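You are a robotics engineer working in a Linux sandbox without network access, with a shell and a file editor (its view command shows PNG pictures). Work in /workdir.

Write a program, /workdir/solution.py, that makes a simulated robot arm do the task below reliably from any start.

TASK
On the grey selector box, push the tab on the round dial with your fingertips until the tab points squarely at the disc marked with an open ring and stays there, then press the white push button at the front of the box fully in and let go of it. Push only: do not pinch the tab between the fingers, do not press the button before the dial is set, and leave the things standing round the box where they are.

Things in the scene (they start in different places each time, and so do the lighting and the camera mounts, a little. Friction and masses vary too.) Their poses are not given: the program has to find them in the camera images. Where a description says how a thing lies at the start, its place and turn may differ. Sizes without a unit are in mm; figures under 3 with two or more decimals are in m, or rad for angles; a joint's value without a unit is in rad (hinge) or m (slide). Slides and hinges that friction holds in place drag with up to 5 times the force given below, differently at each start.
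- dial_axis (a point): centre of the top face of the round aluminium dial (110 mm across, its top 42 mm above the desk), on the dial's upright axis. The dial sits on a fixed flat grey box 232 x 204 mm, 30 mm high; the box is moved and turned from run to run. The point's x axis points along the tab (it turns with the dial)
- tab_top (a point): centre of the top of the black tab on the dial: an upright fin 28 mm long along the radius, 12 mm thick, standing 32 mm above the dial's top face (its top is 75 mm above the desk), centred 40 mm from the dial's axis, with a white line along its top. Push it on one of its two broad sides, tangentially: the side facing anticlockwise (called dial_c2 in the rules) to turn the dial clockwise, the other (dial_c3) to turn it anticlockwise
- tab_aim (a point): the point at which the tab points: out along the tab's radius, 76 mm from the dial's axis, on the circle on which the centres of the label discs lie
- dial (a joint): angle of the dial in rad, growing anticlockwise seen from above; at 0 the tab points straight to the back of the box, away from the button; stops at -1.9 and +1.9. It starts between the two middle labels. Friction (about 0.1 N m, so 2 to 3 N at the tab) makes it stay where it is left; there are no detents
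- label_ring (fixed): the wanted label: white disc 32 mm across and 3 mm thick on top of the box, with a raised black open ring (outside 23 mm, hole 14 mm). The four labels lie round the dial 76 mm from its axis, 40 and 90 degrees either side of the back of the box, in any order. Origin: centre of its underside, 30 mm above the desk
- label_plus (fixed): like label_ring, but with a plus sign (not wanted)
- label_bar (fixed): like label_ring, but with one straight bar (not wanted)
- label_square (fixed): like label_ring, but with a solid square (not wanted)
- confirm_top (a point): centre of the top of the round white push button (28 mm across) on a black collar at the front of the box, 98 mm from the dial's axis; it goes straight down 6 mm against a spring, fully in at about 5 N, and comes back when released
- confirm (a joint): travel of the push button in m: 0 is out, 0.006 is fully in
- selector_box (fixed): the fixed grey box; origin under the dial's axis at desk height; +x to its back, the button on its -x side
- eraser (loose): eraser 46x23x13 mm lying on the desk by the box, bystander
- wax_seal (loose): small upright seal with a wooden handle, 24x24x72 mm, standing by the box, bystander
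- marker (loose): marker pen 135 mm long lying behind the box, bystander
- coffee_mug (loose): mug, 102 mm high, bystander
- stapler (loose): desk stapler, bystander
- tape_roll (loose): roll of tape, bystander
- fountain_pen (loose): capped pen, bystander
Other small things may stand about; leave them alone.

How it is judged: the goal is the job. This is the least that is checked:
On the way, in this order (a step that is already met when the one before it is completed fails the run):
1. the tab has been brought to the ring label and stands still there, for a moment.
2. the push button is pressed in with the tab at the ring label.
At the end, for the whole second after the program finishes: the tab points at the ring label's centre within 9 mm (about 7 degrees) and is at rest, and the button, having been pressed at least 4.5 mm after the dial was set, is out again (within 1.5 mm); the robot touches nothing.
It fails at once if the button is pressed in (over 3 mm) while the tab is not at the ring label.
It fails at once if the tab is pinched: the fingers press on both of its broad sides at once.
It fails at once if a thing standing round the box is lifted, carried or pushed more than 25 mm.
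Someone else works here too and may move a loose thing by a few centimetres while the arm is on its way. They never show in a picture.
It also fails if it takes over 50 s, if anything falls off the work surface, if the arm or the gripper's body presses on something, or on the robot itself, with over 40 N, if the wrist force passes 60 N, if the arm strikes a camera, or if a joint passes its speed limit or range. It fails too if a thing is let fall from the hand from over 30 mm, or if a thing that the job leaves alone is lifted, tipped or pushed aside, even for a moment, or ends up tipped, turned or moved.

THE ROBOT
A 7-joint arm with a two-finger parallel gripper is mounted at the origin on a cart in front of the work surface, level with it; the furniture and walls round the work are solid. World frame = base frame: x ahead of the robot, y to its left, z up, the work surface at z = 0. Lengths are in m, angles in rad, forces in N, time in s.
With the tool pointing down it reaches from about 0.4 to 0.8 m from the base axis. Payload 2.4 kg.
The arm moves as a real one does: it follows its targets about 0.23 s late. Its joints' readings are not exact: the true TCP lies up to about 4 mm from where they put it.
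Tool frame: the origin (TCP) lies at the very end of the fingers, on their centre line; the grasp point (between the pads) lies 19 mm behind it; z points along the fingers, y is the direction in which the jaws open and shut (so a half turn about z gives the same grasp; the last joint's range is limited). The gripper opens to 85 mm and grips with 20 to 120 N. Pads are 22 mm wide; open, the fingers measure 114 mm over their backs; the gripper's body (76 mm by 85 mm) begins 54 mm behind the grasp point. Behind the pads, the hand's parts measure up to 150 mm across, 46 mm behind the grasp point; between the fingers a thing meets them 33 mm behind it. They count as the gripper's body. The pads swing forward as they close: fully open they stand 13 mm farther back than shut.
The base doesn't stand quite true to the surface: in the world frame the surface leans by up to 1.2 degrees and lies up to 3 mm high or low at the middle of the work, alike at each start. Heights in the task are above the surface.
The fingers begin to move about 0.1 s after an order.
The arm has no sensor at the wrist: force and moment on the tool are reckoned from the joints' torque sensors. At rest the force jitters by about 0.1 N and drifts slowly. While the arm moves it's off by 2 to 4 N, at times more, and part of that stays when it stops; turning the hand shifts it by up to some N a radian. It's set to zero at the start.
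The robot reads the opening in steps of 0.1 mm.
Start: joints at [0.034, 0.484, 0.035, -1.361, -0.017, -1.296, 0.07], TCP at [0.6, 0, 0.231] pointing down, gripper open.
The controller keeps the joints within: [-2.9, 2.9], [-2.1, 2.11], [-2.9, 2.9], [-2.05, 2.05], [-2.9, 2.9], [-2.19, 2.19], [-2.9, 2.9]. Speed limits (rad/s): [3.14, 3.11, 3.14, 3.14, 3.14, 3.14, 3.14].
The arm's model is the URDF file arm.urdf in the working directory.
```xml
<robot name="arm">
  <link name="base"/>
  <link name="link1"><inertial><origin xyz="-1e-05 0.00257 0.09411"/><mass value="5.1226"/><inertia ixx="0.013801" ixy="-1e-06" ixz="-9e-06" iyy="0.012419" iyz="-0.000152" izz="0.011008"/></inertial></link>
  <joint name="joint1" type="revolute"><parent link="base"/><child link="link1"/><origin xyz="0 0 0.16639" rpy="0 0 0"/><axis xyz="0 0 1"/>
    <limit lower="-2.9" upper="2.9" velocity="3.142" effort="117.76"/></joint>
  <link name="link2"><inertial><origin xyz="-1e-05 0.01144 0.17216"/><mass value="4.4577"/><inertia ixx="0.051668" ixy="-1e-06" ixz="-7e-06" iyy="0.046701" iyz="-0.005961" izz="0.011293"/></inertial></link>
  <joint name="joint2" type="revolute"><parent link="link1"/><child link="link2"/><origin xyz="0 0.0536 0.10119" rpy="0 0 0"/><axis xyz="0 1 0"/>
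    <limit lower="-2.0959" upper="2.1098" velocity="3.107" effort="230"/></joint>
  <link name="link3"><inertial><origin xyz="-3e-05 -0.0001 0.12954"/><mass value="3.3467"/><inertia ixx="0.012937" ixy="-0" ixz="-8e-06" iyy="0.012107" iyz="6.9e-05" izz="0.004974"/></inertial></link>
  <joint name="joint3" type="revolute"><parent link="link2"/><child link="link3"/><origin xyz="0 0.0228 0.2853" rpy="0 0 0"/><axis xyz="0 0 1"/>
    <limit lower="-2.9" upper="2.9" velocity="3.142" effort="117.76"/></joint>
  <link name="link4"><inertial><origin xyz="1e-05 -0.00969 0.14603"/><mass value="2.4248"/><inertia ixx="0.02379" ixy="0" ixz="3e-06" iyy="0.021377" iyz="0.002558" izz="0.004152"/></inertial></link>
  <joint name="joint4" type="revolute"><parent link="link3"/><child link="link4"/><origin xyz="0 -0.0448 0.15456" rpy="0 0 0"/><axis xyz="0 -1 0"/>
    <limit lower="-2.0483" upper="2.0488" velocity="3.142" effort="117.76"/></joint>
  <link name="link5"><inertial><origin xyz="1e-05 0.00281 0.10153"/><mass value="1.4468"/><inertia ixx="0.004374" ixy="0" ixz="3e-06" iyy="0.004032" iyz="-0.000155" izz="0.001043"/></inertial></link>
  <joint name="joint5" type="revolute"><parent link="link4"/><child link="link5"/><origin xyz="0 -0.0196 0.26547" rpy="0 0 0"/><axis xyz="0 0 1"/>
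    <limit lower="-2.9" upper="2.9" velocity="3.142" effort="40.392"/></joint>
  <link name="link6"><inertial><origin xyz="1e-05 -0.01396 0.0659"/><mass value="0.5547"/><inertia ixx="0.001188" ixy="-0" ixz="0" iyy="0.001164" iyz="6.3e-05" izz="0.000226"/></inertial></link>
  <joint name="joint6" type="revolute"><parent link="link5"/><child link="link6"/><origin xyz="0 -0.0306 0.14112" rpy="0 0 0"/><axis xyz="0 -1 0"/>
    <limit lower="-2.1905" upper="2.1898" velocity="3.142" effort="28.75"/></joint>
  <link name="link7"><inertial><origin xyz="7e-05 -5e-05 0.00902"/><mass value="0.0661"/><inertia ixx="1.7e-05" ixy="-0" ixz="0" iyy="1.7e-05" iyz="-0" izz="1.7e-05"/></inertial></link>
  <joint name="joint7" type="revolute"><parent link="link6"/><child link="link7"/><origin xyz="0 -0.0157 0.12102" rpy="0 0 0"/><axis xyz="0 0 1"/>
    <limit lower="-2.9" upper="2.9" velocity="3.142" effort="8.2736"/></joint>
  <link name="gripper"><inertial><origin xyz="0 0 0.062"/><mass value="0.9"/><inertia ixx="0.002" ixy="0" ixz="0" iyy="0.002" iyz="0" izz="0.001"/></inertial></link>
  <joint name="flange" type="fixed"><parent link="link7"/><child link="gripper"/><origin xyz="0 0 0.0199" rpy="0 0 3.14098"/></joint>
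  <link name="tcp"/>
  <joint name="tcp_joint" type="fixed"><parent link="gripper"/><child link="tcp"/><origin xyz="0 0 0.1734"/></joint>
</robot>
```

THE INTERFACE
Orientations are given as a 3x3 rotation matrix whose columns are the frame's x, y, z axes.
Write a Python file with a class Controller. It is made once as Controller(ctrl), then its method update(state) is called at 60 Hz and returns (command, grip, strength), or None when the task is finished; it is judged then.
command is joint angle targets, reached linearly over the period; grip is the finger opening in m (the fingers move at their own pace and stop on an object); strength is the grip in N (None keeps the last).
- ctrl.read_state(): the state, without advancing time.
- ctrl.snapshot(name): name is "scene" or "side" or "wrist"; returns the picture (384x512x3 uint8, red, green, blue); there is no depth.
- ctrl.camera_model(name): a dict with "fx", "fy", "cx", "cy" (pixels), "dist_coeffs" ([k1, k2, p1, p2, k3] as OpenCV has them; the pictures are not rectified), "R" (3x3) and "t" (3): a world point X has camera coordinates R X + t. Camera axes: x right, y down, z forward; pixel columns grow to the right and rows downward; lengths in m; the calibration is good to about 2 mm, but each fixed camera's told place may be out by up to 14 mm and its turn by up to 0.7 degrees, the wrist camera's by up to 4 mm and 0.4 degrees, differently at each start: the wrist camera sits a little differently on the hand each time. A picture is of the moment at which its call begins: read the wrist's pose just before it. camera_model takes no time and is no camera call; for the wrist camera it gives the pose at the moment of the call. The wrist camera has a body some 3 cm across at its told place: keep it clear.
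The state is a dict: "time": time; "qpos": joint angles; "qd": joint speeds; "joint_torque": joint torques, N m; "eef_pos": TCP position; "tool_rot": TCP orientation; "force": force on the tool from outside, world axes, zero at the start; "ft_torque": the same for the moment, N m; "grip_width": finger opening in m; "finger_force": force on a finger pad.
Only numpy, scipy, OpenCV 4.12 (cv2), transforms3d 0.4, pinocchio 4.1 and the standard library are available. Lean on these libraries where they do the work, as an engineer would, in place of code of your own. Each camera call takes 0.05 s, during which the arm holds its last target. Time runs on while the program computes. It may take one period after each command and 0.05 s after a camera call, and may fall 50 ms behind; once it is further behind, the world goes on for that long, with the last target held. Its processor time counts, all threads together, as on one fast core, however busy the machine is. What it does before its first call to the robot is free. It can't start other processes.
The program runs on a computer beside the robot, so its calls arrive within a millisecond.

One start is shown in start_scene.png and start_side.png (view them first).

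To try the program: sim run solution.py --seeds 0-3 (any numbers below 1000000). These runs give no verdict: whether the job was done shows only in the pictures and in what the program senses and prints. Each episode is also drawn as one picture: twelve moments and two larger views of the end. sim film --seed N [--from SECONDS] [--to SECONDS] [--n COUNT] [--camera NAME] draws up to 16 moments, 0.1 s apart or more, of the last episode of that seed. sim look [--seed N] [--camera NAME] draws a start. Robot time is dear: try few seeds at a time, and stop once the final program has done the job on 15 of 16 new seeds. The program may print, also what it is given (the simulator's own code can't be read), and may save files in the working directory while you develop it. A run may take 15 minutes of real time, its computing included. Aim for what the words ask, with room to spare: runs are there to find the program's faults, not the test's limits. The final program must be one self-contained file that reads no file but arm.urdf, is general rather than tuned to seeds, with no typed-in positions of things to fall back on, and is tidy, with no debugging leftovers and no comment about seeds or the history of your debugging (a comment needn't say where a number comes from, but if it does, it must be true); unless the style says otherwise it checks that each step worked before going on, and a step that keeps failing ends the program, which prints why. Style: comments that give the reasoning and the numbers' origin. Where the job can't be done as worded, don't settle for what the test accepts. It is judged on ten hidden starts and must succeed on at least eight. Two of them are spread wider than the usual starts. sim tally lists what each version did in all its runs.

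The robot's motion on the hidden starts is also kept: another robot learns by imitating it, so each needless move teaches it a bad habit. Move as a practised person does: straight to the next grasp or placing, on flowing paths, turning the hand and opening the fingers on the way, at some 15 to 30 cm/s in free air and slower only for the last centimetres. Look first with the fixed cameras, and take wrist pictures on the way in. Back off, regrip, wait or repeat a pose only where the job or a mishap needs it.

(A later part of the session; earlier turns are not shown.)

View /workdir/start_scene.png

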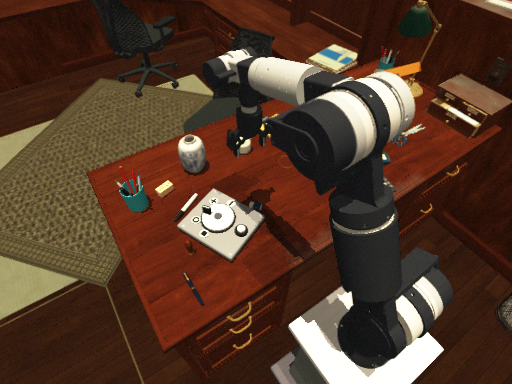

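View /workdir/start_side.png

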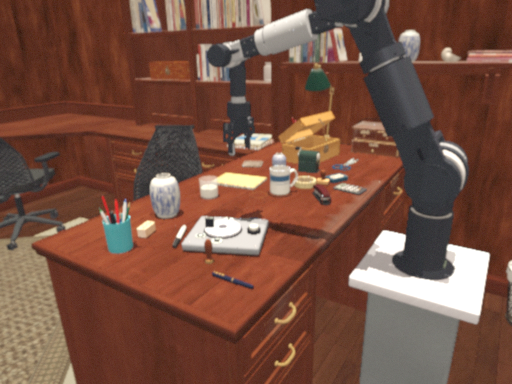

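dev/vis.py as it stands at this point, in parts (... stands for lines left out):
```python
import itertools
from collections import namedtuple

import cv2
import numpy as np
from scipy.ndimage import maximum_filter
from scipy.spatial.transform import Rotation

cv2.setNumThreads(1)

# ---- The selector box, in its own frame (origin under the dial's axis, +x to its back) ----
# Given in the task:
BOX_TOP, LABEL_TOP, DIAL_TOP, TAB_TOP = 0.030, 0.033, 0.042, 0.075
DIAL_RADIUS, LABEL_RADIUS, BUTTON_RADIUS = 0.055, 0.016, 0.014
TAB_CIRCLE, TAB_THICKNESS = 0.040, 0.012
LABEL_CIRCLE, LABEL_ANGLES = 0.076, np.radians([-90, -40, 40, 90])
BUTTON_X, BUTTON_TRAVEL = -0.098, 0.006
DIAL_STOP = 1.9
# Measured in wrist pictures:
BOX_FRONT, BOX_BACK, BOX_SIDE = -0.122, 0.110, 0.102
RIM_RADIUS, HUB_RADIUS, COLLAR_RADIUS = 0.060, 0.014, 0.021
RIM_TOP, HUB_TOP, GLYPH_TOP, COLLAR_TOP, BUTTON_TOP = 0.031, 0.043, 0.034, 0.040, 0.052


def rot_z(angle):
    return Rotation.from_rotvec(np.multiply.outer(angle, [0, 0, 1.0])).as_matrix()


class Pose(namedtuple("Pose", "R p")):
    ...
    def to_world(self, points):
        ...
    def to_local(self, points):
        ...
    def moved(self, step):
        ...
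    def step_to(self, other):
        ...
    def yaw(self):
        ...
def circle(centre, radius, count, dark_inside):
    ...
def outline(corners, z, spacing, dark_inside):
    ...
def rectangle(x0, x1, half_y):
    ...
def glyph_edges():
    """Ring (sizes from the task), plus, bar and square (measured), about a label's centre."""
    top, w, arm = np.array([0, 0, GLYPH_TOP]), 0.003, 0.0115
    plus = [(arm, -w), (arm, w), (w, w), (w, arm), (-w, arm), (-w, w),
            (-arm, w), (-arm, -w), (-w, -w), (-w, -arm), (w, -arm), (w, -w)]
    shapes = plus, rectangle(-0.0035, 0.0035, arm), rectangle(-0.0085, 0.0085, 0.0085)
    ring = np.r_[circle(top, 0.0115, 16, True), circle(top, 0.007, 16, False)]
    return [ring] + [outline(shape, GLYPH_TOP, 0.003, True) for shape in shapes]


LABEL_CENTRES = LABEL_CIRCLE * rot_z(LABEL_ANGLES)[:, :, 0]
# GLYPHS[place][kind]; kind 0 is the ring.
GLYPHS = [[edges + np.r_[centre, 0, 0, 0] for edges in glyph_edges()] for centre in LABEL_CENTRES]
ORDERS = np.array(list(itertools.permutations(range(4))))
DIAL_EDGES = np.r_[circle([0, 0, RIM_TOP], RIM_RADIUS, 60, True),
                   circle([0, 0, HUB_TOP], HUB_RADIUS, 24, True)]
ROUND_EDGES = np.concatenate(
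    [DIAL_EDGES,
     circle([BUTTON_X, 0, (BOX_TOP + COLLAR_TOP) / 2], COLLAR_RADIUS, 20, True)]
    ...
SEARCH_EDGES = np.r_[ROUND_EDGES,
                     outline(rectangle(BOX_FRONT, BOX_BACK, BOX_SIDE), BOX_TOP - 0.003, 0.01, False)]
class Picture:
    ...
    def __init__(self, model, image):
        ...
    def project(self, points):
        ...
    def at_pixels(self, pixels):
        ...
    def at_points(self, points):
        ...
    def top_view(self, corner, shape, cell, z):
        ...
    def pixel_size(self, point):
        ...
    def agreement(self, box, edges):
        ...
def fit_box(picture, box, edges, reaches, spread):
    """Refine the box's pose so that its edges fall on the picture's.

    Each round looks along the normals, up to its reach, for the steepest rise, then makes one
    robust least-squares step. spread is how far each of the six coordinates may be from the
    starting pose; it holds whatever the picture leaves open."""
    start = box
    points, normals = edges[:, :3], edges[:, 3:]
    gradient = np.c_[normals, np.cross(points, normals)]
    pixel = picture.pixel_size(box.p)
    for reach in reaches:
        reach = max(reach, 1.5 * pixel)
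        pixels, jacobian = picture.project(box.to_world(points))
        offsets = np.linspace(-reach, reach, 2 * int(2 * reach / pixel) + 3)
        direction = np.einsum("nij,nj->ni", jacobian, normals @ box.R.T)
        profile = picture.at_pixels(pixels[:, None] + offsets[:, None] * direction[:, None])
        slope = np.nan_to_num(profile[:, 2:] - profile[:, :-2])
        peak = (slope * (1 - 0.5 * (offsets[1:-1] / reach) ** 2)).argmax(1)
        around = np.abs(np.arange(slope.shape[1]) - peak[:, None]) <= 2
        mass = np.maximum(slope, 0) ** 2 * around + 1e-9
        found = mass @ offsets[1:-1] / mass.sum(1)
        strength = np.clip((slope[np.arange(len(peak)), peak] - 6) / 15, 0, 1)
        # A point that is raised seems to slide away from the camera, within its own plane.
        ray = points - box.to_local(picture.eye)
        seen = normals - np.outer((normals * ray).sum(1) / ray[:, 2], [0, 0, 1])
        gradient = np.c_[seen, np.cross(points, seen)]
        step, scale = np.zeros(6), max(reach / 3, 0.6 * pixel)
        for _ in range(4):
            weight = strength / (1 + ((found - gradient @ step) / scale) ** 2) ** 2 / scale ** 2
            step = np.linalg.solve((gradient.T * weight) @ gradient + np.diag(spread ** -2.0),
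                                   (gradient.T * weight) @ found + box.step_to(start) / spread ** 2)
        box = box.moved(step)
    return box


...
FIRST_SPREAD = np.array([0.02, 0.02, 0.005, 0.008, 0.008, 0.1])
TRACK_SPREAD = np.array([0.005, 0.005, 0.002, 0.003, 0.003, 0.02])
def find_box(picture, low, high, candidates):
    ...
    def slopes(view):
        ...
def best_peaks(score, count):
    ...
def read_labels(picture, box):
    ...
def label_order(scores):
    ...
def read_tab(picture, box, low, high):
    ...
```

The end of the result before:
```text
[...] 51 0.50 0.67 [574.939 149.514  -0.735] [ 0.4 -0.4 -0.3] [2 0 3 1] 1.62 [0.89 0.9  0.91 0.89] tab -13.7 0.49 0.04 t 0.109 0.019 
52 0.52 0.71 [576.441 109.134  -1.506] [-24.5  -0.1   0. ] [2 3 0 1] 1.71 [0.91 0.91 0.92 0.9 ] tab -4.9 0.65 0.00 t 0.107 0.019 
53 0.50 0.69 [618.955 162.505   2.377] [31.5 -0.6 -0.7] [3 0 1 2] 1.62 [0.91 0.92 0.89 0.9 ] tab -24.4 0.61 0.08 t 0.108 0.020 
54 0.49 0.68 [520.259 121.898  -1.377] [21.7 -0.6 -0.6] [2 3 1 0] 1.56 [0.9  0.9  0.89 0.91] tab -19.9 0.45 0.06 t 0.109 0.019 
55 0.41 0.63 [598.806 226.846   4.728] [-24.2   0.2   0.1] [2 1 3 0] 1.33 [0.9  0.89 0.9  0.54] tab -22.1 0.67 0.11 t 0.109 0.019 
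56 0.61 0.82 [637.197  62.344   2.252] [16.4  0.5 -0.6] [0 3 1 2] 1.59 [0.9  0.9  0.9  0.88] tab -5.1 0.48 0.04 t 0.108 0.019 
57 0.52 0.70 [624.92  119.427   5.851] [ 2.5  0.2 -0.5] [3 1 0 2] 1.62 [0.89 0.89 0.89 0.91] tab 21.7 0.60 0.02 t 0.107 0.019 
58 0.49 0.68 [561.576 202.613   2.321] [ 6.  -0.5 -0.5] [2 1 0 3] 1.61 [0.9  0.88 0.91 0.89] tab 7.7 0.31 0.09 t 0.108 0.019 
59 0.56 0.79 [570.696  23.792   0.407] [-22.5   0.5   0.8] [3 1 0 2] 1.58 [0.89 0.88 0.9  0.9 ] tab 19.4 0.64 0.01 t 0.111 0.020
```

```bash
cd /workdir; cat > dev/t2.py <<'E'
import sys,pickle,glob,time; sys.path.insert(0,'dev')
from vis import *
from scipy.optimize import minimize
np.set_printoptions(precision=2,suppress=True,linewidth=200)
D=[pickle.load(open(f,'rb')) for f in sorted(glob.glob('/workdir/dev/cap/*.pk'))]; m=D[0]['wrist'][0]
res=pickle.load(open('dev/res.pk','rb')); P=[]
for s in range(60):
    pic=Picture(m,cv2.imread(f'dev/look/wrist_{s}.png')[...,::-1]); b=Pose(*res[s][0]); o=res[s][1]
    E=np.concatenate([GLYPHS[i][k] for i,k in enumerate(o)])
    b=Pose(rot_z(b.yaw),b.p)
    b=fit_box(pic,b,E,(.003,.002,.0015),np.array([.02,.02,.02,1e-4,1e-4,.1])); P.append((pic,b,res[s][2][0],o))
A=np.array([b.p for _,b,_,_ in P]); X=np.c_[np.ones(60),A[:,0]-.58,A[:,1]-.08]; c=np.linalg.lstsq(X,A[:,2],rcond=None)[0]; print('plane',c*1000,(A[:,2]-X@c).std()*1000)
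def sc(E,rot=False):
    t=0
    for pic,b,th,o in P:
        if rot: b=b.moved(np.array([0,0,0,0,0,th]))
        v=pic.at_points(b.to_world(np.stack([E[:,:3]+E[:,3:]*.0006,E[:,:3]-E[:,3:]*.0006],1))); t+=np.nan_to_num(v[:,0]-v[:,1]).mean()
    return -t/60
for n,x,r,z,d in [('rim',0,60,31,1),('hub',0,14,43,1),('collar',-98,21,33,1),('collar',-98,21,40,1),('button',-98,14,52,0),('dial',0,54,42,0)]:
    f=lambda p: sc(circle([x/1e3,0,p[1]/1e3],p[0]/1e3,48,d)); R=minimize(f,[r,z],method='Nelder-Mead',options=dict(xatol=.05,fatol=.01)); print(n,R.x,R.fun)
f=lambda p: sc(np.concatenate([circle(c+[0,0,p[1]/1e3],p[0]/1e3,16,0) for c in LABEL_CENTRES])); R=minimize(f,[16,33],method='Nelder-Mead');print('label',R.x)
print('button z',[(z,round(sc(circle([-.098,0,z/1e3],.014,48,0)),1)) for z in range(42,60)])
def avg(z,rot,c,n,cell):
    g=(np.arange(n)-(n-1)/2)*cell; X=np.stack(np.broadcast_arrays(c[0]-g[:,None],c[1]-g[None,:],z),-1)
    return np.nanmean([pic.at_points((b.moved(np.array([0,0,0,0,0,th])) if rot else b).to_world(X)) for pic,b,th,o in P],0)
ims=[avg(.030,0,(0,0),520,.0005),avg(.075,1,(.04,0),520,.0001),avg(.052,0,(-.098,0),520,.000125)]
g=(np.arange(260)-129.5)*.00015; G=[]
for k in range(4):
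    G.append(np.nanmean([pic.at_points(b.to_world(np.stack(np.broadcast_arrays(-g[:,None],-g[None,:],.034),-1)+LABEL_CENTRES[list(o).index(k)])) for pic,b,th,o in P],0))
ims.append(np.vstack([np.hstack(G[:2]),np.hstack(G[2:])]))
cv2.imwrite('dev/m.png',np.hstack(ims).astype('u1'))
E
python dev/t2.py
```

View /workdir/dev/m.png

```text
plane [ 0.09 27.96 10.72] 1.8151625643876734
rim [60.88 32.26] -40.148109436035156
hub [13.88 44.41] -49.46568298339844
collar [23.1  35.34] -23.107810974121094
collar [23.12 35.4 ] -23.11634635925293
button [13.35 50.55] -47.89479064941406
dial [55.61 38.36] -48.85681915283203
label [15.65 33.47]
button z [(42, np.float32(-24.2)), (43, np.float32(-25.0)), (44, np.float32(-25.4)), (45, np.float32(-26.5)), (46, np.float32(-29.1)), (47, np.float32(-33.3)), (48, np.float32(-38.2)), (49, np.float32(-41.9)), (50, np.float32(-42.4)), (51, np.float32(-39.2)), (52, np.float32(-33.2)), (53, np.float32(-26.4)), (54, np.float32(-20.5)), (55, np.float32(-15.8)), (56, np.float32(-12.4)), (57, np.float32(-10.1)), (58, np.float32(-8.6)), (59, np.float32(-7.6))]
```

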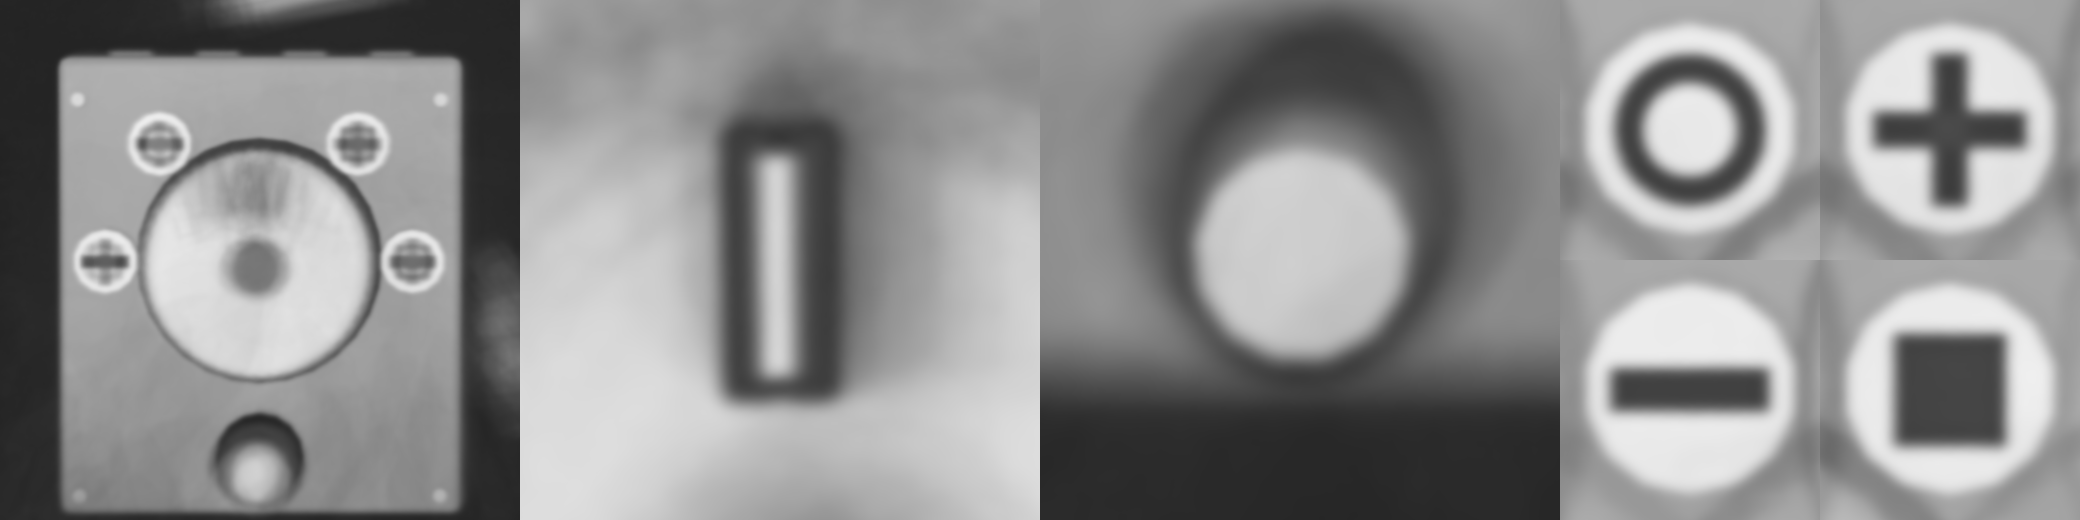

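```bash
cd /workdir; python - <<'E'
s=open('dev/vis.py').read()
s=s.replace("-0.122, 0.110, 0.102","-0.128, 0.104, 0.102").replace("0.060, 0.014, 0.021","0.0605, 0.014, 0.023")
s=s.replace("RIM_TOP, HUB_TOP, GLYPH_TOP, COLLAR_TOP, BUTTON_TOP = 0.031, 0.043, 0.034, 0.040, 0.052","RIM_TOP, HUB_TOP, GLYPH_TOP, COLLAR_MIDDLE, BUTTON_TOP = 0.032, 0.044, 0.034, 0.035, 0.0505")
s=s.replace("(BOX_TOP + COLLAR_TOP) / 2","COLLAR_MIDDLE").replace("0.003, 0.0115","0.0026, 0.0115").replace("-0.0035, 0.0035, arm","-0.0032, 0.0032, 0.012").replace("-0.0085, 0.0085, 0.0085","-0.0084, 0.0084, 0.0084")
s=s.replace("    gradient = np.c_[normals, np.cross(points, normals)]\n","")
s=s.replace("import itertools\n","import itertools\nimport os\n").replace("import numpy as np\n","import numpy as np\nimport pinocchio as pin\n")
open('dev/vis.py','w').write(s)
E
cat > dev/mot.py <<'E'


# ---- Motion ----
PERIOD = 1 / 60
X, Y, Z, YAW, SWING = range(5)
HAND_DOWN = np.diag([1.0, -1.0, -1.0])


def wrap(angle):
    return (angle + np.pi) % (2 * np.pi) - np.pi


class Arm:
    """Inverse kinematics for a hand that points down."""

    def __init__(self, q):
        self.model = pin.buildModelFromUrdf("/workdir/arm.urdf")
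        self.data = self.model.createData()
        self.tcp = self.model.getFrameId("tcp")
        self.q, self.rest = np.array(q), np.array(q)
        self.limit = np.minimum(self.model.upperPositionLimit, -self.model.lowerPositionLimit) - 0.05

    def solve(self, position, yaw):
        goal = rot_z(yaw) @ HAND_DOWN
        weights = np.array([1, 1, 1, 0.03, 0.03, 0.1])
        posture = np.array([0, 0, 1, 0, 0, 0, 0.0]) * 1e-3
        for _ in range(2):
            J = pin.computeFrameJacobian(self.model, self.data, self.q, self.tcp, pin.LOCAL_WORLD_ALIGNED)
            now = pin.updateFramePlacement(self.model, self.data, self.tcp)
            error = np.r_[position - now.translation, pin.log3(goal @ now.rotation.T)]
            A = np.r_[weights[:, None] * J, np.diag(posture), 1e-3 * np.eye(7)]
            b = np.r_[weights * error, posture * (self.rest - self.q), np.zeros(7)]
            self.q = self.q + lsq_linear(A, b, (-self.limit - self.q, self.limit - self.q), "bvls").x
        return self.q


class Path:
    def __init__(self, position, yaw):
        self.start, self.strokes, self.pivot = np.r_[position, yaw, 0], [], np.zeros(3)

    def value(self, time=np.inf):
        total = self.start.copy()
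        for begin, duration, change in self.strokes:
            s = min(max((time - begin) / duration, 0), 1)
            total += change * s ** 3 * (10 - 15 * s + 6 * s * s)
        return total

    def pose(self, time=np.inf):
        v = self.value(time)
        return self.pivot + rot_z(v[SWING]) @ (v[:3] - self.pivot), v[YAW] + v[SWING]

    def add(self, begin, duration, axes, amounts):
        change = np.zeros(5)
        change[axes] = amounts
        self.strokes.append((begin, duration, change))

    def aim(self, begin, duration, axes, goal):
        self.add(begin, duration, axes, goal - self.value()[axes])

    @property
    def end(self):
        return max(b + d for b, d, _ in self.strokes)


class Controller:
    def __init__(self, ctrl):
        self.ctrl = ctrl
        self.state = ctrl.read_state()
        self.arm = Arm(self.state["qpos"])
        self.path = Path(self.state["eef_pos"], 0.0)
        self.job = self.run()

    def update(self, state):
        self.state = state
        if next(self.job, "done") == "done":
            return None
        self.state = self.ctrl.read_state()
        return self.arm.solve(*self.path.pose(self.now + PERIOD)), 0.0, 40.0

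    @property
    def now(self):
        return self.ctrl.read_state()["time"]

    def until(self, t):
        while self.now < t:
            yield

    def picture(self, name):
        self.seen_from = self.ctrl.read_state()
        return Picture(self.ctrl.camera_model(name), self.ctrl.snapshot(name))

    def look(self, tag):
        pic = self.picture("wrist")
        self.box = fit_box(pic, self.box, self.edges, (0.006, 0.003, 0.0015, 0.001), TRACK_SPREAD)
        tab = read_tab(pic, self.box, -1.9, 1.9)
        st = self.seen_from
        p = self.box.to_local(st["eef_pos"])
        loc = rot_z(-tab[0]) @ p
        print(f"{tag} t {st['time']:.2f} box {self.box.p*1000} {np.degrees(self.box.yaw):.1f} q {pic.agreement(self.box, self.edges).mean():.2f} tab {np.degrees(tab[0]):.1f} {tab[1]:.2f} {tab[2]:.2f} tcp in tab {loc*1000} F {st['force']}")
        return tab[0]

    def run(self):
        np.set_printoptions(precision=1, suppress=True)
        self.picture("scene")
        pic = self.picture("wrist")
        q, box = find_box(pic, np.array([.3, -.4]), np.array([.9, .45]), 2)
        order, _ = label_order(read_labels(pic, box))
        self.edges = np.concatenate([ROUND_EDGES] + [GLYPHS[i][k] for i, k in enumerate(order)])
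        self.box = fit_box(pic, box, self.edges, (.003, .002, .0015), FIRST_SPREAD)
        tab = read_tab(pic, self.box, -1.9, 1.9)[0]
        ring = LABEL_ANGLES[order.argmin()]
        way = np.sign(ring - tab)
        print("ring", np.degrees(ring), "tab", np.degrees(tab))
        land = lambda: self.box.to_world(rot_z(tab) @ [0.042, -way * 0.031, 0.055])
        t, T = self.now, 1.8
        path = self.path
        path.aim(t, .72 * T, [X, Y, YAW], np.r_[land()[:2], self.box.yaw + tab])
        path.aim(t, T, [Z], land()[2])
        for f in (.3, .45, .6):
            yield from self.until(t + f * T)
            tab = self.look("in")
            path.aim(self.now, .4, [X, Y, Z], land())
        yield from self.until(t + T + .5)
        tab = self.look("landed")
        path.pivot = self.box.to_world(np.array([0, 0, .055]))
        t = self.now
        path.add(t, .6, [X, Y], (rot_z(self.box.yaw + tab) @ [0, way * .010, 0])[:2])
        path.add(t, 1.5, [SWING], ring - tab - way * .15)
        while self.now < path.end + .7:
            yield from self.until(self.now + .25)
            tab = self.look("push")
        path.add(self.now, .5, [SWING], ring - tab)
        while self.now < path.end + .7:
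            yield from self.until(self.now + .25)
            tab = self.look("nudge")
        path = self.path = Path(*path.pose())
        t = self.now
        path.add(t, .4, [X, Y], (rot_z(self.box.yaw + tab) @ [0, -way * .005, 0])[:2])
        path.add(t + .1, .7, [Z], .05)
        yield from self.until(t + .8)
        self.look("up")
        top = self.box.to_world(np.array([BUTTON_X, 0, BUTTON_TOP]))
        path.aim(t + .6, 1., [X, Y], top[:2])
        path.aim(t + 1.2, .8, [Z], top[2] + .008)
        yield from self.until(t + 1.6)
        self.look("over")
        yield from self.until(path.end + .4)
        self.look("over")
        f0 = self.state["force"][2]
        print("top", top * 1000)
        while self.state["force"][2] - f0 < 12 and path.value()[Z] > top[2] - .016:
            path.add(self.now, PERIOD, [Z], -.008 * PERIOD)
            yield
        yield from self.until(self.now + .5)
        self.look("pressed")
        path.add(self.now, .6, [Z], .05)
        yield from self.until(path.end + .3)
        self.look("end")
E
cat > dev/wrap.py <<'E'

import pickle as _pk, time as _tm
_Base = Controller
class _Spy:
    def __init__(s,c): s.c=c; s.pics=[]
    def __getattr__(s,n): return getattr(s.c,n)
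    def snapshot(s,n):
        st=s.c.read_state(); m=s.c.camera_model(n); im=s.c.snapshot(n); s.pics.append((n,st,m,im)); return im
class Controller(_Base):
    def __init__(s,ctrl):
        s._spy=_Spy(ctrl); s._log=[]; super().__init__(s._spy)
    def update(s,st):
        r=super().update(st)
        if r is None:
            _pk.dump((s._log,s._spy.pics),open(f'/workdir/dev/log/{_tm.time_ns()}.pk','wb'))
        else: s._log.append((st,np.array(r[0]),s._spy.read_state()['time']))
        return r
E
mkdir -p dev/log; sed -i 's/^from scipy.spatial.transform/from scipy.optimize import lsq_linear\nfrom scipy.spatial.transform/' dev/vis.py; cat dev/vis.py dev/mot.py dev/wrap.py > dev/probe.py; sim run dev/probe.py --seeds 0-1
```

```text
seed 0: ran (14.01 s, 0.42 s of it while the program computed)
  peaks (forces smoothed over 0.04 s; joint_speed as a share of its limit): {'wrist_N': 27.6, 'joint_speed': 0.23}
  printed:
    ring 40.0 tab 8.2216858011568
    in t 0.72 box [550.9   2.2   0.7] -6.5 q 0.77 tab 8.2 0.61 0.03 tcp in tab [ 47.2  -4.9 221.4] F [-0.2  0.6 -0.5]
    in t 0.98 box [551.    2.1   0.8] -6.5 q 0.75 tab 8.1 0.62 0.02 tcp in tab [ 45.5 -13.5 192.3] F [ 0.6  0.7 -0. ]
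    in t 1.25 box [551.2   1.9   0.9] -6.6 q 0.70 tab 8.2 0.63 0.02 tcp in tab [ 43.4 -23.2 149.1] F [-0.1 -0.6  0.5]
    landed t 2.48 box [551.6   1.5   0.9] -6.6 q 0.52 tab 8.1 0.51 0.06 tcp in tab [ 41.9 -30.7  55.1] F [-0.5  1.6 -2.2]
    push t 2.78 box [551.7   1.5   1. ] -6.5 q 0.50 tab 8.0 0.52 0.07 tcp in tab [ 41.9 -30.7  54.7] F [-0.2  1.6 -2.3]
    push t 3.08 box [551.8   1.3   1. ] -6.5 q 0.52 tab 7.9 0.52 0.44 tcp in tab [ 42.2 -24.3  54.3] F [ 1.1  1.1 -2. ]
    push t 3.38 box [551.9   1.1   0.9] -6.5 q 0.51 tab 10.2 0.63 0.10 tcp in tab [ 42.8 -18.6  54. ] F [-1.6 -6.2 -1. ]
    push t 3.68 box [552.1   0.8   0.9] -6.5 q 0.51 tab 18.8 0.63 0.12 tcp in tab [ 42.6 -18.6  54.1] F [-2.2 -5.4 -2.7]
    push t 3.98 box [552.2   0.6   0.9] -6.5 q 0.52 tab 25.3 0.63 0.12 tcp in tab [ 42.4 -18.6  54.1] F [-3.1 -5.4 -1.9]
    push t 4.28 box [552.2   0.5   0.9] -6.5 q 0.52 tab 27.3 0.63 0.13 tcp in tab [ 42.3 -18.6  54. ] F [-2.7 -4.7 -1.9]
    push t 4.58 box [552.2   0.5   0.9] -6.5 q 0.52 tab 27.3 0.62 0.11 tcp in tab [ 42.3 -18.6  54.1] F [-2.6 -4.5 -2.3]
    push t 4.88 box [552.2   0.5   0.9] -6.5 q 0.51 tab 27.3 0.63 0.13 tcp in tab [ 42.3 -18.6  54.1] F [-2.7 -4.5 -2.3]
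    nudge t 5.18 box [552.2   0.5   0.9] -6.5 q 0.51 tab 27.7 0.63 0.12 tcp in tab [ 42.3 -18.6  54.2] F [-1.7 -5.4 -2.2]
    nudge t 5.48 box [552.5   0.3   0.9] -6.5 q 0.50 tab 35.5 0.63 0.13 tcp in tab [ 42.4 -18.7  54.2] F [-2.3 -6.  -3.1]
    nudge t 5.78 box [552.6   0.2   1. ] -6.5 q 0.47 tab 39.9 0.63 0.13 tcp in tab [ 42.3 -18.6  54.1] F [-5.1 -7.2 -1.7]
    nudge t 6.08 box [552.6   0.2   1. ] -6.6 q 0.47 tab 40.2 0.62 0.13 tcp in tab [ 42.3 -18.6  54.1] F [-5.1 -6.9 -1.9]
    up t 6.93 box [552.4   0.1   1. ] -6.6 q 0.54 tab 40.4 0.63 0.19 tcp in tab [ 43.8 -21.   94.2] F [-6.2  0.7 -0.2]
    over t 7.73 box [552.6   0.3   1. ] -6.6 q 0.71 tab 40.2 0.63 0.06 tcp in tab [-61.2  52.8  99.9] F [-5.4  1.  -1.4]
    over t 8.53 box [552.7   0.3   0.7] -6.4 q 0.36 tab 40.1 0.26 0.09 tcp in tab [-74.8  63.2  59.7] F [-6.1 -0.5  0.9]
    top [455.2  11.3  51.8]
    pressed t 11.35 box [552.8   0.4   0.6] -6.4 q 0.29 tab 41.1 0.13 0.02 tcp in tab [-73.7  64.6  42.7] F [-12.1   0.   27.9]
    end t 12.30 box [552.6   0.4   1. ] -6.5 q 0.52 tab 40.6 0.52 0.05 tcp in tab [-73.9  64.6  89. ] F [-6.1  0.2 -1.6]
seed 1: ran (13.79 s, 0.26 s of it while the program computed)
  peaks (forces smoothed over 0.04 s; joint_speed as a share of its limit): {'wrist_N': 26.33, 'joint_speed': 0.58}
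  printed:
    ring -90.0 tab -0.646866008985298
    in t 0.70 box [519.9 217.8   1.1] 30.6 q 0.72 tab -0.8 0.52 0.08 tcp in tab [ -26.2 -195.6  218.8] F [ 0.4 -1.1 -1.1]
    in t 0.97 box [519.5 217.8   0.7] 30.6 q 0.73 tab -0.7 0.59 0.05 tcp in tab [  -0.5 -119.   193.7] F [1.  1.5 0.7]
    in t 1.23 box [519.1 217.6   0.8] 30.6 q 0.71 tab -0.7 0.43 0.04 tcp in tab [ 27.2 -30.  151.3] F [1.4 3.4 0.7]
    landed t 2.45 box [519.1 217.6   0.6] 30.6 q 0.53 tab 17.9 0.33 0.26 tcp in tab [49.8 15.9 55.5] F [1.7 3.2 0.2]
    push t 2.75 box [519.1 217.7   0.7] 30.5 q 0.53 tab 17.8 0.32 0.26 tcp in tab [49.5 15.9 54.8] F [ 1.5  3.4 -0.3]
    push t 3.05 box [519.3 218.1   0.6] 30.6 q 0.51 tab -0.6 0.39 0.13 tcp in tab [46.3 18.5 54.7] F [2.  3.1 0.4]
    push t 3.35 box [520.5 218.9   0.5] 30.6 q 0.49 tab -25.0 0.40 0.13 tcp in tab [46.5 17.1 54.9] F [ 4.2 11.1 -3.8]
    push t 3.65 box [522.3 219.2   0.2] 30.7 q 0.38 tab -63.2 0.42 0.08 tcp in tab [45.7 17.1 55.2] F [ 8.3  4.  -5.2]
    push t 3.95 box [523.8 218.8   0.3] 30.7 q 0.38 tab -90.8 0.39 0.10 tcp in tab [45.1 17.1 54.8] F [ 2.4  4.3 -4. ]
    push t 4.25 box [524.1 218.5   0.5] 30.8 q 0.40 tab -96.9 0.38 0.12 tcp in tab [45.1 17.  54.6] F [ 0.9  4.5 -5.7]
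    push t 4.55 box [524.2 218.5   0.4] 30.8 q 0.39 tab -97.5 0.39 0.09 tcp in tab [45.2 17.  54.6] F [ 0.3  4.6 -5.8]
    push t 4.85 box [524.2 218.5   0.4] 30.7 q 0.39 tab -97.5 0.38 0.09 tcp in tab [45.1 17.  54.6] F [ 0.3  4.6 -5.6]
    nudge t 5.15 box [524.2 218.4   0.5] 30.8 q 0.39 tab -97.4 0.39 0.11 tcp in tab [45.  17.  54.5] F [-0.6  4.3 -4.2]
    nudge t 5.45 box [524.  218.7   0.2] 30.7 q 0.40 tab -97.3 0.34 0.16 tcp in tab [44.8 17.9 55.1] F [-6.   0.2  0.7]
    nudge t 5.75 box [523.9 218.7   0.2] 30.8 q 0.38 tab -97.2 0.42 0.15 tcp in tab [43.5 19.9 55.4] F [-6.1  0.2  0.8]
    nudge t 6.05 box [523.9 218.8   0.1] 30.7 q 0.38 tab -97.1 0.43 0.12 tcp in tab [43.1 20.2 55.5] F [-6.3 -0.1  0.8]
    nudge t 6.35 box [523.9 218.7   0.1] 30.8 q 0.39 tab -97.1 0.43 0.14 tcp in tab [42.6 20.3 55.4] F [-6.7  0.   0.5]
    up t 7.20 box [524.  218.8   0.2] 30.7 q 0.42 tab -97.1 0.46 0.14 tcp in tab [42.8 26.3 94.8] F [-5.6 -0.6 -0.2]
    over t 8.00 box [524.  218.8   1.4] 30.5 q 0.63 tab -97.1 0.62 0.12 tcp in tab [ 15.3 -81.9 100.6] F [-3.8 -0.6  1.4]
    over t 8.80 box [523.9 218.7   1.4] 30.4 q 0.50 tab -97.2 0.65 0.11 tcp in tab [ 12.7 -96.7  57.9] F [-6.   0.6  0.8]
    top [438.9 168.7  49.4]
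    pressed t 11.27 box [523.9 218.7   1.2] 30.4 q 0.48 tab -97.1 0.65 0.06 tcp in tab [ 12.5 -96.9  44.1] F [-9.9 -0.9 26.5]
    end t 12.23 box [524.  218.8   1.5] 30.4 q 0.66 tab -97.1 0.63 0.12 tcp in tab [ 12.4 -96.7  90.4] F [-4.7 -0.3 -0.1]
seed 0 drawn, picture: /workdir/pics/film_4_0.png
seed 1 drawn, picture: /workdir/pics/film_4_1.png
2 run
```

```bash
cd /workdir; cat > dev/show.py <<'E'
import pickle,glob,sys,cv2,numpy as np
fs=sorted(glob.glob('dev/log/*.pk')); ims=[]
for a in sys.argv[1:]:
    i,ks=a.split(':'); L,P=pickle.load(open(fs[int(i)],'rb'))
    for k in (range(1,len(P)) if ks=='' else map(int,ks.split(','))):
        im=P[k][3][...,::-1].copy(); cv2.putText(im,f"{i}:{k} t={P[k][1]['time']:.2f}",(5,20),0,.6,(0,255,255),1); ims.append(im)
while len(ims)%4: ims.append(ims[0]*0)
cv2.imwrite('dev/m.png',np.vstack([np.hstack(ims[j:j+4]) for j in range(0,len(ims),4)]))
E
python dev/show.py 0:4,5,7,10,18,19,20,21 1:4,5,8,11
cat > dev/dyn.py <<'E'
import pickle,glob,sys,numpy as np,pinocchio as pin
np.set_printoptions(precision=1,suppress=True,linewidth=200)
m=pin.buildModelFromUrdf('arm.urdf');d=m.createData();k=m.getFrameId('tcp')
def fk(q): pin.framesForwardKinematics(m,d,np.array(q)); return d.oMf[k].translation.copy()
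L,P=pickle.load(open(sorted(glob.glob('dev/log/*.pk'))[int(sys.argv[1])],'rb'))
a,b,n=map(float,sys.argv[2:5]); prev=None
for st,q,t in L[::int(n)]:
    v=0 if prev is None else np.linalg.norm(st['eef_pos']-prev['eef_pos'])/(st['time']-prev['time']); prev=st
    if a<=st['time']<=b: print(f"{st['time']:.2f}",fk(q)*1e3,st['eef_pos']*1e3,f'v {v*1e3:.0f}',st['force'],f"fing {st['finger_force']:.1f}")
E
python dev/dyn.py 0 0 2.6 4; echo;  python dev/dyn.py 0 9.2 11.8 3; echo; python dev/dyn.py 1 2.5 5 5
```

View /workdir/dev/m.png

```text
0.00 [599.6   0.1 230.9] [599.6   0.1 230.9] v 0 [0. 0. 0.] fing 0.0
0.23 [599.6  -0.  230.7] [599.6   0.1 230.9] v 0 [-0.1 -0.1 -0.1] fing 0.0
0.30 [599.5  -0.3 230. ] [599.6   0.1 231. ] v 1 [-0.1 -0.3 -0.1] fing 0.0
0.37 [599.4  -0.9 228.4] [599.6   0.1 231.1] v 2 [-0.3 -0.5 -0. ] fing 0.0
0.43 [599.2  -2.  225.6] [599.9   0.1 230.9] v 4 [-0.1 -0.5  0.1] fing 0.0
0.50 [598.9  -3.5 221.5] [599.8   0.1 230.1] v 12 [-0.1 -0.5 -0.2] fing 0.0
0.57 [598.5  -5.3 216. ] [599.7  -0.4 228.8] v 21 [-0.2 -0.4 -0.3] fing 0.0
0.63 [598.1  -7.5 209.1] [599.5  -1.3 226.7] v 35 [ 0.2 -0.4  0. ] fing 0.0
0.70 [597.6 -10.  201. ] [599.3  -2.7 223. ] v 59 [-0.5  0.1 -0.1] fing 0.0
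0.82 [596.7 -14.7 183.9] [598.5  -5.8 213.1] v 89 [-0.4  1.3  0.4] fing 0.0
0.88 [596.1 -17.4 172.9] [598.3  -7.8 206.3] v 107 [-0.5  0.2  1.1] fing 0.0
0.95 [595.6 -19.9 161.2] [597.9 -10.3 197.6] v 135 [-0.1 -0.2  0.4] fing 0.0
1.07 [594.9 -23.7 140. ] [596.7 -15.  180. ] v 157 [ 0.1  0.3 -0.2] fing 0.0
1.13 [594.5 -25.4 127.9] [596.3 -17.3 169.9] v 155 [-0.3  0.9 -0.7] fing 0.0
1.20 [594.3 -26.7 116.1] [596.1 -19.7 158.6] v 173 [ 0.4  1.2 -0.3] fing 0.0
1.32 [594.1 -27.9  97.1] [595.1 -23.3 137.4] v 185 [-1.3  0.7 -0.1] fing 0.0
1.38 [594.1 -28.2  87.5] [594.6 -24.9 126.3] v 169 [-0.8  1.2 -0.9] fing 0.0
1.45 [594.2 -28.2  79.1] [594.6 -26.1 115.3] v 166 [-0.2  0.8 -0.3] fing 0.0
1.52 [594.2 -28.3  71.9] [594.3 -27.  104.3] v 165 [-0.5  0.9  0.1] fing 0.0
1.58 [594.2 -28.4  66.1] [594.  -27.5  94.1] v 154 [-0.7  0.9 -0.3] fing 0.0
1.65 [594.3 -28.4  61.7] [593.9 -27.9  85.1] v 135 [ 1.1  1.2 -1.3] fing 0.0
1.72 [594.3 -28.4  58.6] [594.  -28.1  77.5] v 114 [-0.5  1.1 -1.3] fing 0.0
1.78 [594.3 -28.4  56.7] [594.1 -28.2  71.2] v 94 [-0.3  1.1 -1.2] fing 0.0
1.85 [594.3 -28.4  55.7] [594.1 -28.3  66.2] v 75 [ 0.3  0.4 -1.1] fing 0.0
1.92 [594.3 -28.4  55.5] [594.2 -28.3  62.5] v 56 [ 0.5  0.8 -1.4] fing 0.0
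1.98 [594.3 -28.4  55.5] [594.2 -28.3  59.9] v 39 [ 0.8  1.4 -1.4] fing 0.0
2.05 [594.3 -28.4  55.5] [594.3 -28.3  58.2] v 25 [ 0.5  1.6 -1.7] fing 0.0
2.12 [594.3 -28.4  55.5] [594.4 -28.3  57.3] v 15 [-0.2  1.5 -2. ] fing 0.0
2.18 [594.3 -28.4  55.5] [594.4 -28.3  56.7] v 8 [-0.   1.8 -2.1] fing 0.0
2.25 [594.3 -28.4  55.5] [594.5 -28.3  56.4] v 5 [-0.4  1.8 -2. ] fing 0.0
2.32 [594.3 -28.4  55.5] [594.5 -28.3  56.1] v 4 [-0.4  1.8 -1.9] fing 0.0
2.38 [594.3 -28.4  55.5] [594.4 -28.3  55.9] v 3 [-0.5  1.7 -2.3] fing 0.0
2.45 [594.3 -28.4  55.5] [594.4 -28.4  55.8] v 2 [-0.5  1.8 -2.2] fing 0.0
2.57 [594.3 -28.3  55.5] [594.3 -28.4  55.6] v 1 [-0.3  1.6 -2.1] fing 0.0

9.22 [455.2  11.3  54.6] [455.2  11.3  56.5] v 8 [-6.7 -1.2  0.8] fing 0.0
9.27 [455.2  11.3  54.2] [455.2  11.3  56.1] v 8 [-6.7 -0.9  1.3] fing 0.0
9.32 [455.2  11.3  53.8] [455.2  11.3  55.7] v 8 [-6.6 -0.9  1.2] fing 0.0
9.37 [455.2  11.3  53.4] [455.2  11.3  55.3] v 8 [-6.  -0.7  0.8] fing 0.0
9.42 [455.2  11.3  53. ] [455.2  11.3  54.9] v 8 [-6.4 -1.   0.6] fing 0.0
9.47 [455.2  11.3  52.6] [455.2  11.3  54.5] v 8 [-6.3 -1.1  0.6] fing 0.0
9.52 [455.2  11.3  52.2] [455.2  11.3  54.1] v 8 [-6.2 -1.1  0.3] fing 0.0
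9.57 [455.2  11.3  51.8] [455.2  11.3  53.7] v 8 [-6.3 -1.1  0.5] fing 0.0
9.62 [455.2  11.3  51.4] [455.2  11.3  53.3] v 8 [-6.3 -1.3  0.5] fing 0.0
9.67 [455.2  11.3  51. ] [455.2  11.3  52.9] v 8 [-6.6 -1.7  0.7] fing 0.0
9.72 [455.2  11.3  50.6] [455.2  11.3  52.5] v 8 [-6.5 -1.8  0.4] fing 0.0
9.77 [455.2  11.3  50.2] [455.2  11.3  52.1] v 8 [-6.6 -1.8  0.6] fing 0.0
9.82 [455.2  11.3  49.8] [455.2  11.3  51.7] v 8 [-6.1 -1.8  0.7] fing 0.0
9.87 [455.2  11.3  49.4] [455.2  11.2  51.3] v 8 [-6.2 -1.8  0.7] fing 0.0
9.92 [455.2  11.3  49. ] [455.2  11.2  50.9] v 8 [-6.1 -1.9  1.3] fing 0.0
9.97 [455.2  11.3  48.6] [455.2  11.2  50.5] v 8 [-6.4 -2.4  1.1] fing 0.0
10.02 [455.2  11.3  48.2] [455.2  11.2  50.1] v 8 [-6.7 -2.3  1. ] fing 0.0
10.07 [455.2  11.3  47.8] [455.2  11.2  49.8] v 7 [-6.7 -2.   2.4] fing 0.7
10.12 [455.2  11.3  47.4] [455.2  11.2  49.4] v 7 [-6.6 -1.6  2.8] fing 0.8
10.17 [455.2  11.3  47. ] [455.2  11.2  49. ] v 7 [-6.5 -1.4  3. ] fing 0.9
10.22 [455.2  11.3  46.6] [455.3  11.2  48.6] v 8 [-6.6 -1.8  3. ] fing 1.0
10.27 [455.2  11.3  46.2] [455.3  11.2  48.2] v 8 [-6.5 -1.8  3.2] fing 1.2
10.32 [455.2  11.3  45.8] [455.3  11.2  47.8] v 8 [-6.5 -1.9  3.6] fing 1.3
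10.37 [455.2  11.3  45.4] [455.3  11.2  47.4] v 8 [-6.7 -1.8  4. ] fing 1.4
10.42 [455.2  11.3  45. ] [455.3  11.2  47. ] v 8 [-6.6 -1.5  4.1] fing 1.5
10.47 [455.2  11.3  44.6] [455.3  11.2  46.6] v 8 [-6.3 -1.   4.1] fing 1.6
10.52 [455.2  11.3  44.2] [455.3  11.2  46.2] v 8 [-6.7 -0.8  4.2] fing 1.7
10.57 [455.2  11.3  43.8] [455.3  11.2  45.8] v 8 [-6.7 -1.   4.6] fing 1.8
10.62 [455.2  11.3  43.4] [455.3  11.3  45.4] v 8 [-6.7 -1.3  5. ] fing 2.0
10.67 [455.2  11.3  43. ] [455.3  11.3  45. ] v 8 [-6.2 -1.6  5.3] fing 2.1
10.72 [455.2  11.3  42.6] [455.3  11.3  44.6] v 8 [-6.5 -1.6  5.8] fing 2.2
10.77 [455.2  11.3  42.2] [455.3  11.3  44.2] v 8 [-6.7 -1.4  5.8] fing 2.3
10.82 [455.2  11.3  41.8] [455.3  11.3  43.9] v 8 [-7.  -1.5  8.7] fing 3.8
10.87 [455.2  11.3  41.7] [455.4  11.2  43.7] v 3 [-8.2 -0.6 16.8] fing 7.6
10.92 [455.2  11.3  41.7] [455.4  11.2  43.6] v 1 [-9.2 -0.4 19.7] fing 9.2
10.97 [455.2  11.3  41.7] [455.4  11.2  43.6] v 1 [-10.   -0.2  22.3] fing 10.5
11.02 [455.2  11.3  41.7] [455.4  11.2  43.5] v 1 [-10.6  -0.1  24.4] fing 11.6
11.07 [455.2  11.3  41.7] [455.4  11.2  43.5] v 1 [-11.1  -0.   25.8] fing 12.3
11.12 [455.2  11.3  41.7] [455.4  11.2  43.5] v 0 [-11.5  -0.1  26.5] fing 12.7
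11.17 [455.2  11.3  41.7] [455.4  11.2  43.5] v 0 [-11.7  -0.   27.1] fing 13.0
11.22 [455.2  11.3  41.7] [455.4  11.2  43.5] v 0 [-11.9   0.1  27.3] fing 13.2
11.27 [455.2  11.3  41.7] [455.4  11.2  43.5] v 0 [-12.    0.   27.7] fing 13.3
11.32 [455.2  11.3  41.7] [455.4  11.2  43.5] v 0 [-12.1  -0.   27.8] fing 13.4
11.42 [455.2  11.3  41.8] [455.4  11.2  43.5] v 0 [-12.2  -0.1  28. ] fing 13.5
11.47 [455.2  11.3  42.8] [455.4  11.2  43.5] v 0 [-12.2   0.   28. ] fing 13.5
11.52 [455.2  11.3  45.5] [455.4  11.2  43.5] v 0 [-12.2   0.   28.1] fing 13.5
11.57 [455.2  11.3  50.2] [455.4  11.2  43.5] v 0 [-12.1   0.1  28.1] fing 13.5
11.62 [455.2  11.3  56.6] [455.4  11.2  43.6] v 2 [-10.5   0.1  22.6] fing 10.8
11.67 [455.2  11.3  64.1] [455.3  11.2  44.1] v 11 [-5.9 -0.1  4.7] fing 2.3
11.72 [455.2  11.3  71.9] [455.2  11.3  45.8] v 34 [-1.9 -0.9  3.3] fing 1.8
11.77 [455.2  11.3  79.1] [454.6  11.2  49.2] v 68 [-4.1 -0.7  0.7] fing 0.8

2.52 [539.5 265.4  56. ] [539.6 265.4  56.2] v 2 [1.5 3.2 0.1] fing 0.0
2.60 [540.2 264.9  56. ] [539.6 265.4  56.1] v 1 [ 1.5  3.2 -0.1] fing 0.0
2.68 [542.6 263.2  56. ] [539.5 265.4  56. ] v 1 [1.5 3.2 0. ] fing 0.0
2.82 [549.6 257.6  56. ] [539.9 264.8  55.3] v 7 [ 1.   3.8 -0.6] fing 0.0
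2.90 [554.8 252.4  56. ] [542.1 263.5  55.4] v 31 [-0.   3.9 -0.4] fing 0.0
2.98 [559.6 246.2  56. ] [546.1 260.5  55.6] v 60 [ 0.3  3.1 -0.1] fing 0.0
3.12 [565.6 234.6  56. ] [552.6 254.9  55.5] v 64 [-2.3 10.1  2.8] fing 4.0
3.20 [567.9 226.1  56. ] [556.4 251.6  55.6] v 60 [-1.3  9.9  2.3] fing 4.1
3.28 [568.6 217.1  56. ] [561.  246.2  55.8] v 85 [ 3.3 11.7 -1.5] fing 4.5
3.42 [566.6 203.6  56. ] [567.6 233.9  55.8] v 104 [ 5.8 10.4 -1.3] fing 4.6
3.50 [564.  196.6  56. ] [569.8 225.4  55.8] v 106 [ 8.2  9.1 -3.9] fing 4.6
3.58 [561.  191.1  56. ] [570.4 216.2  55.8] v 111 [ 9.5  7.1 -4.2] fing 4.7
3.72 [557.  185.5  56. ] [567.8 202.1  55.7] v 108 [ 6.8  3.9 -6.2] fing 4.5
3.80 [555.4 183.7  56. ] [565.1 195.7  55.6] v 84 [ 4.8  4.9 -6. ] fing 4.3
3.88 [554.7 182.9  56. ] [562.4 190.8  55.5] v 67 [ 2.4  4.3 -4.2] fing 4.0
4.02 [554.5 182.8  56. ] [559.2 186.3  55.4] v 41 [ 1.1  4.4 -5. ] fing 3.8
4.10 [554.5 182.8  56. ] [558.1 185.   55.3] v 21 [ 1.1  5.2 -6.4] fing 3.7
4.18 [554.5 182.8  56. ] [557.5 184.3  55.3] v 11 [ 1.3  4.7 -5.5] fing 3.6
4.32 [554.5 182.8  56. ] [557.2 183.8  55.3] v 4 [ 0.8  4.8 -5.3] fing 3.6
4.40 [554.5 182.8  56. ] [557.1 183.7  55.3] v 2 [ 0.3  4.8 -5.6] fing 3.6
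4.48 [554.5 182.8  56. ] [557.  183.6  55.3] v 1 [ 0.2  4.5 -5.7] fing 3.6
4.62 [554.5 182.8  56. ] [557.  183.6  55.3] v 0 [ 0.2  4.5 -5.7] fing 3.6
4.70 [554.5 182.8  56. ] [557.  183.6  55.3] v 0 [ 0.1  4.5 -5.6] fing 3.6
4.78 [554.5 182.8  56. ] [557.  183.6  55.3] v 0 [ 0.2  4.6 -5.7] fing 3.6
4.92 [554.5 182.8  56. ] [557.  183.6  55.3] v 0 [ 0.3  4.5 -5.6] fing 3.6
5.00 [554.9 183.2  56. ] [557.  183.6  55.3] v 0 [ 0.1  4.4 -5.5] fing 3.6
```

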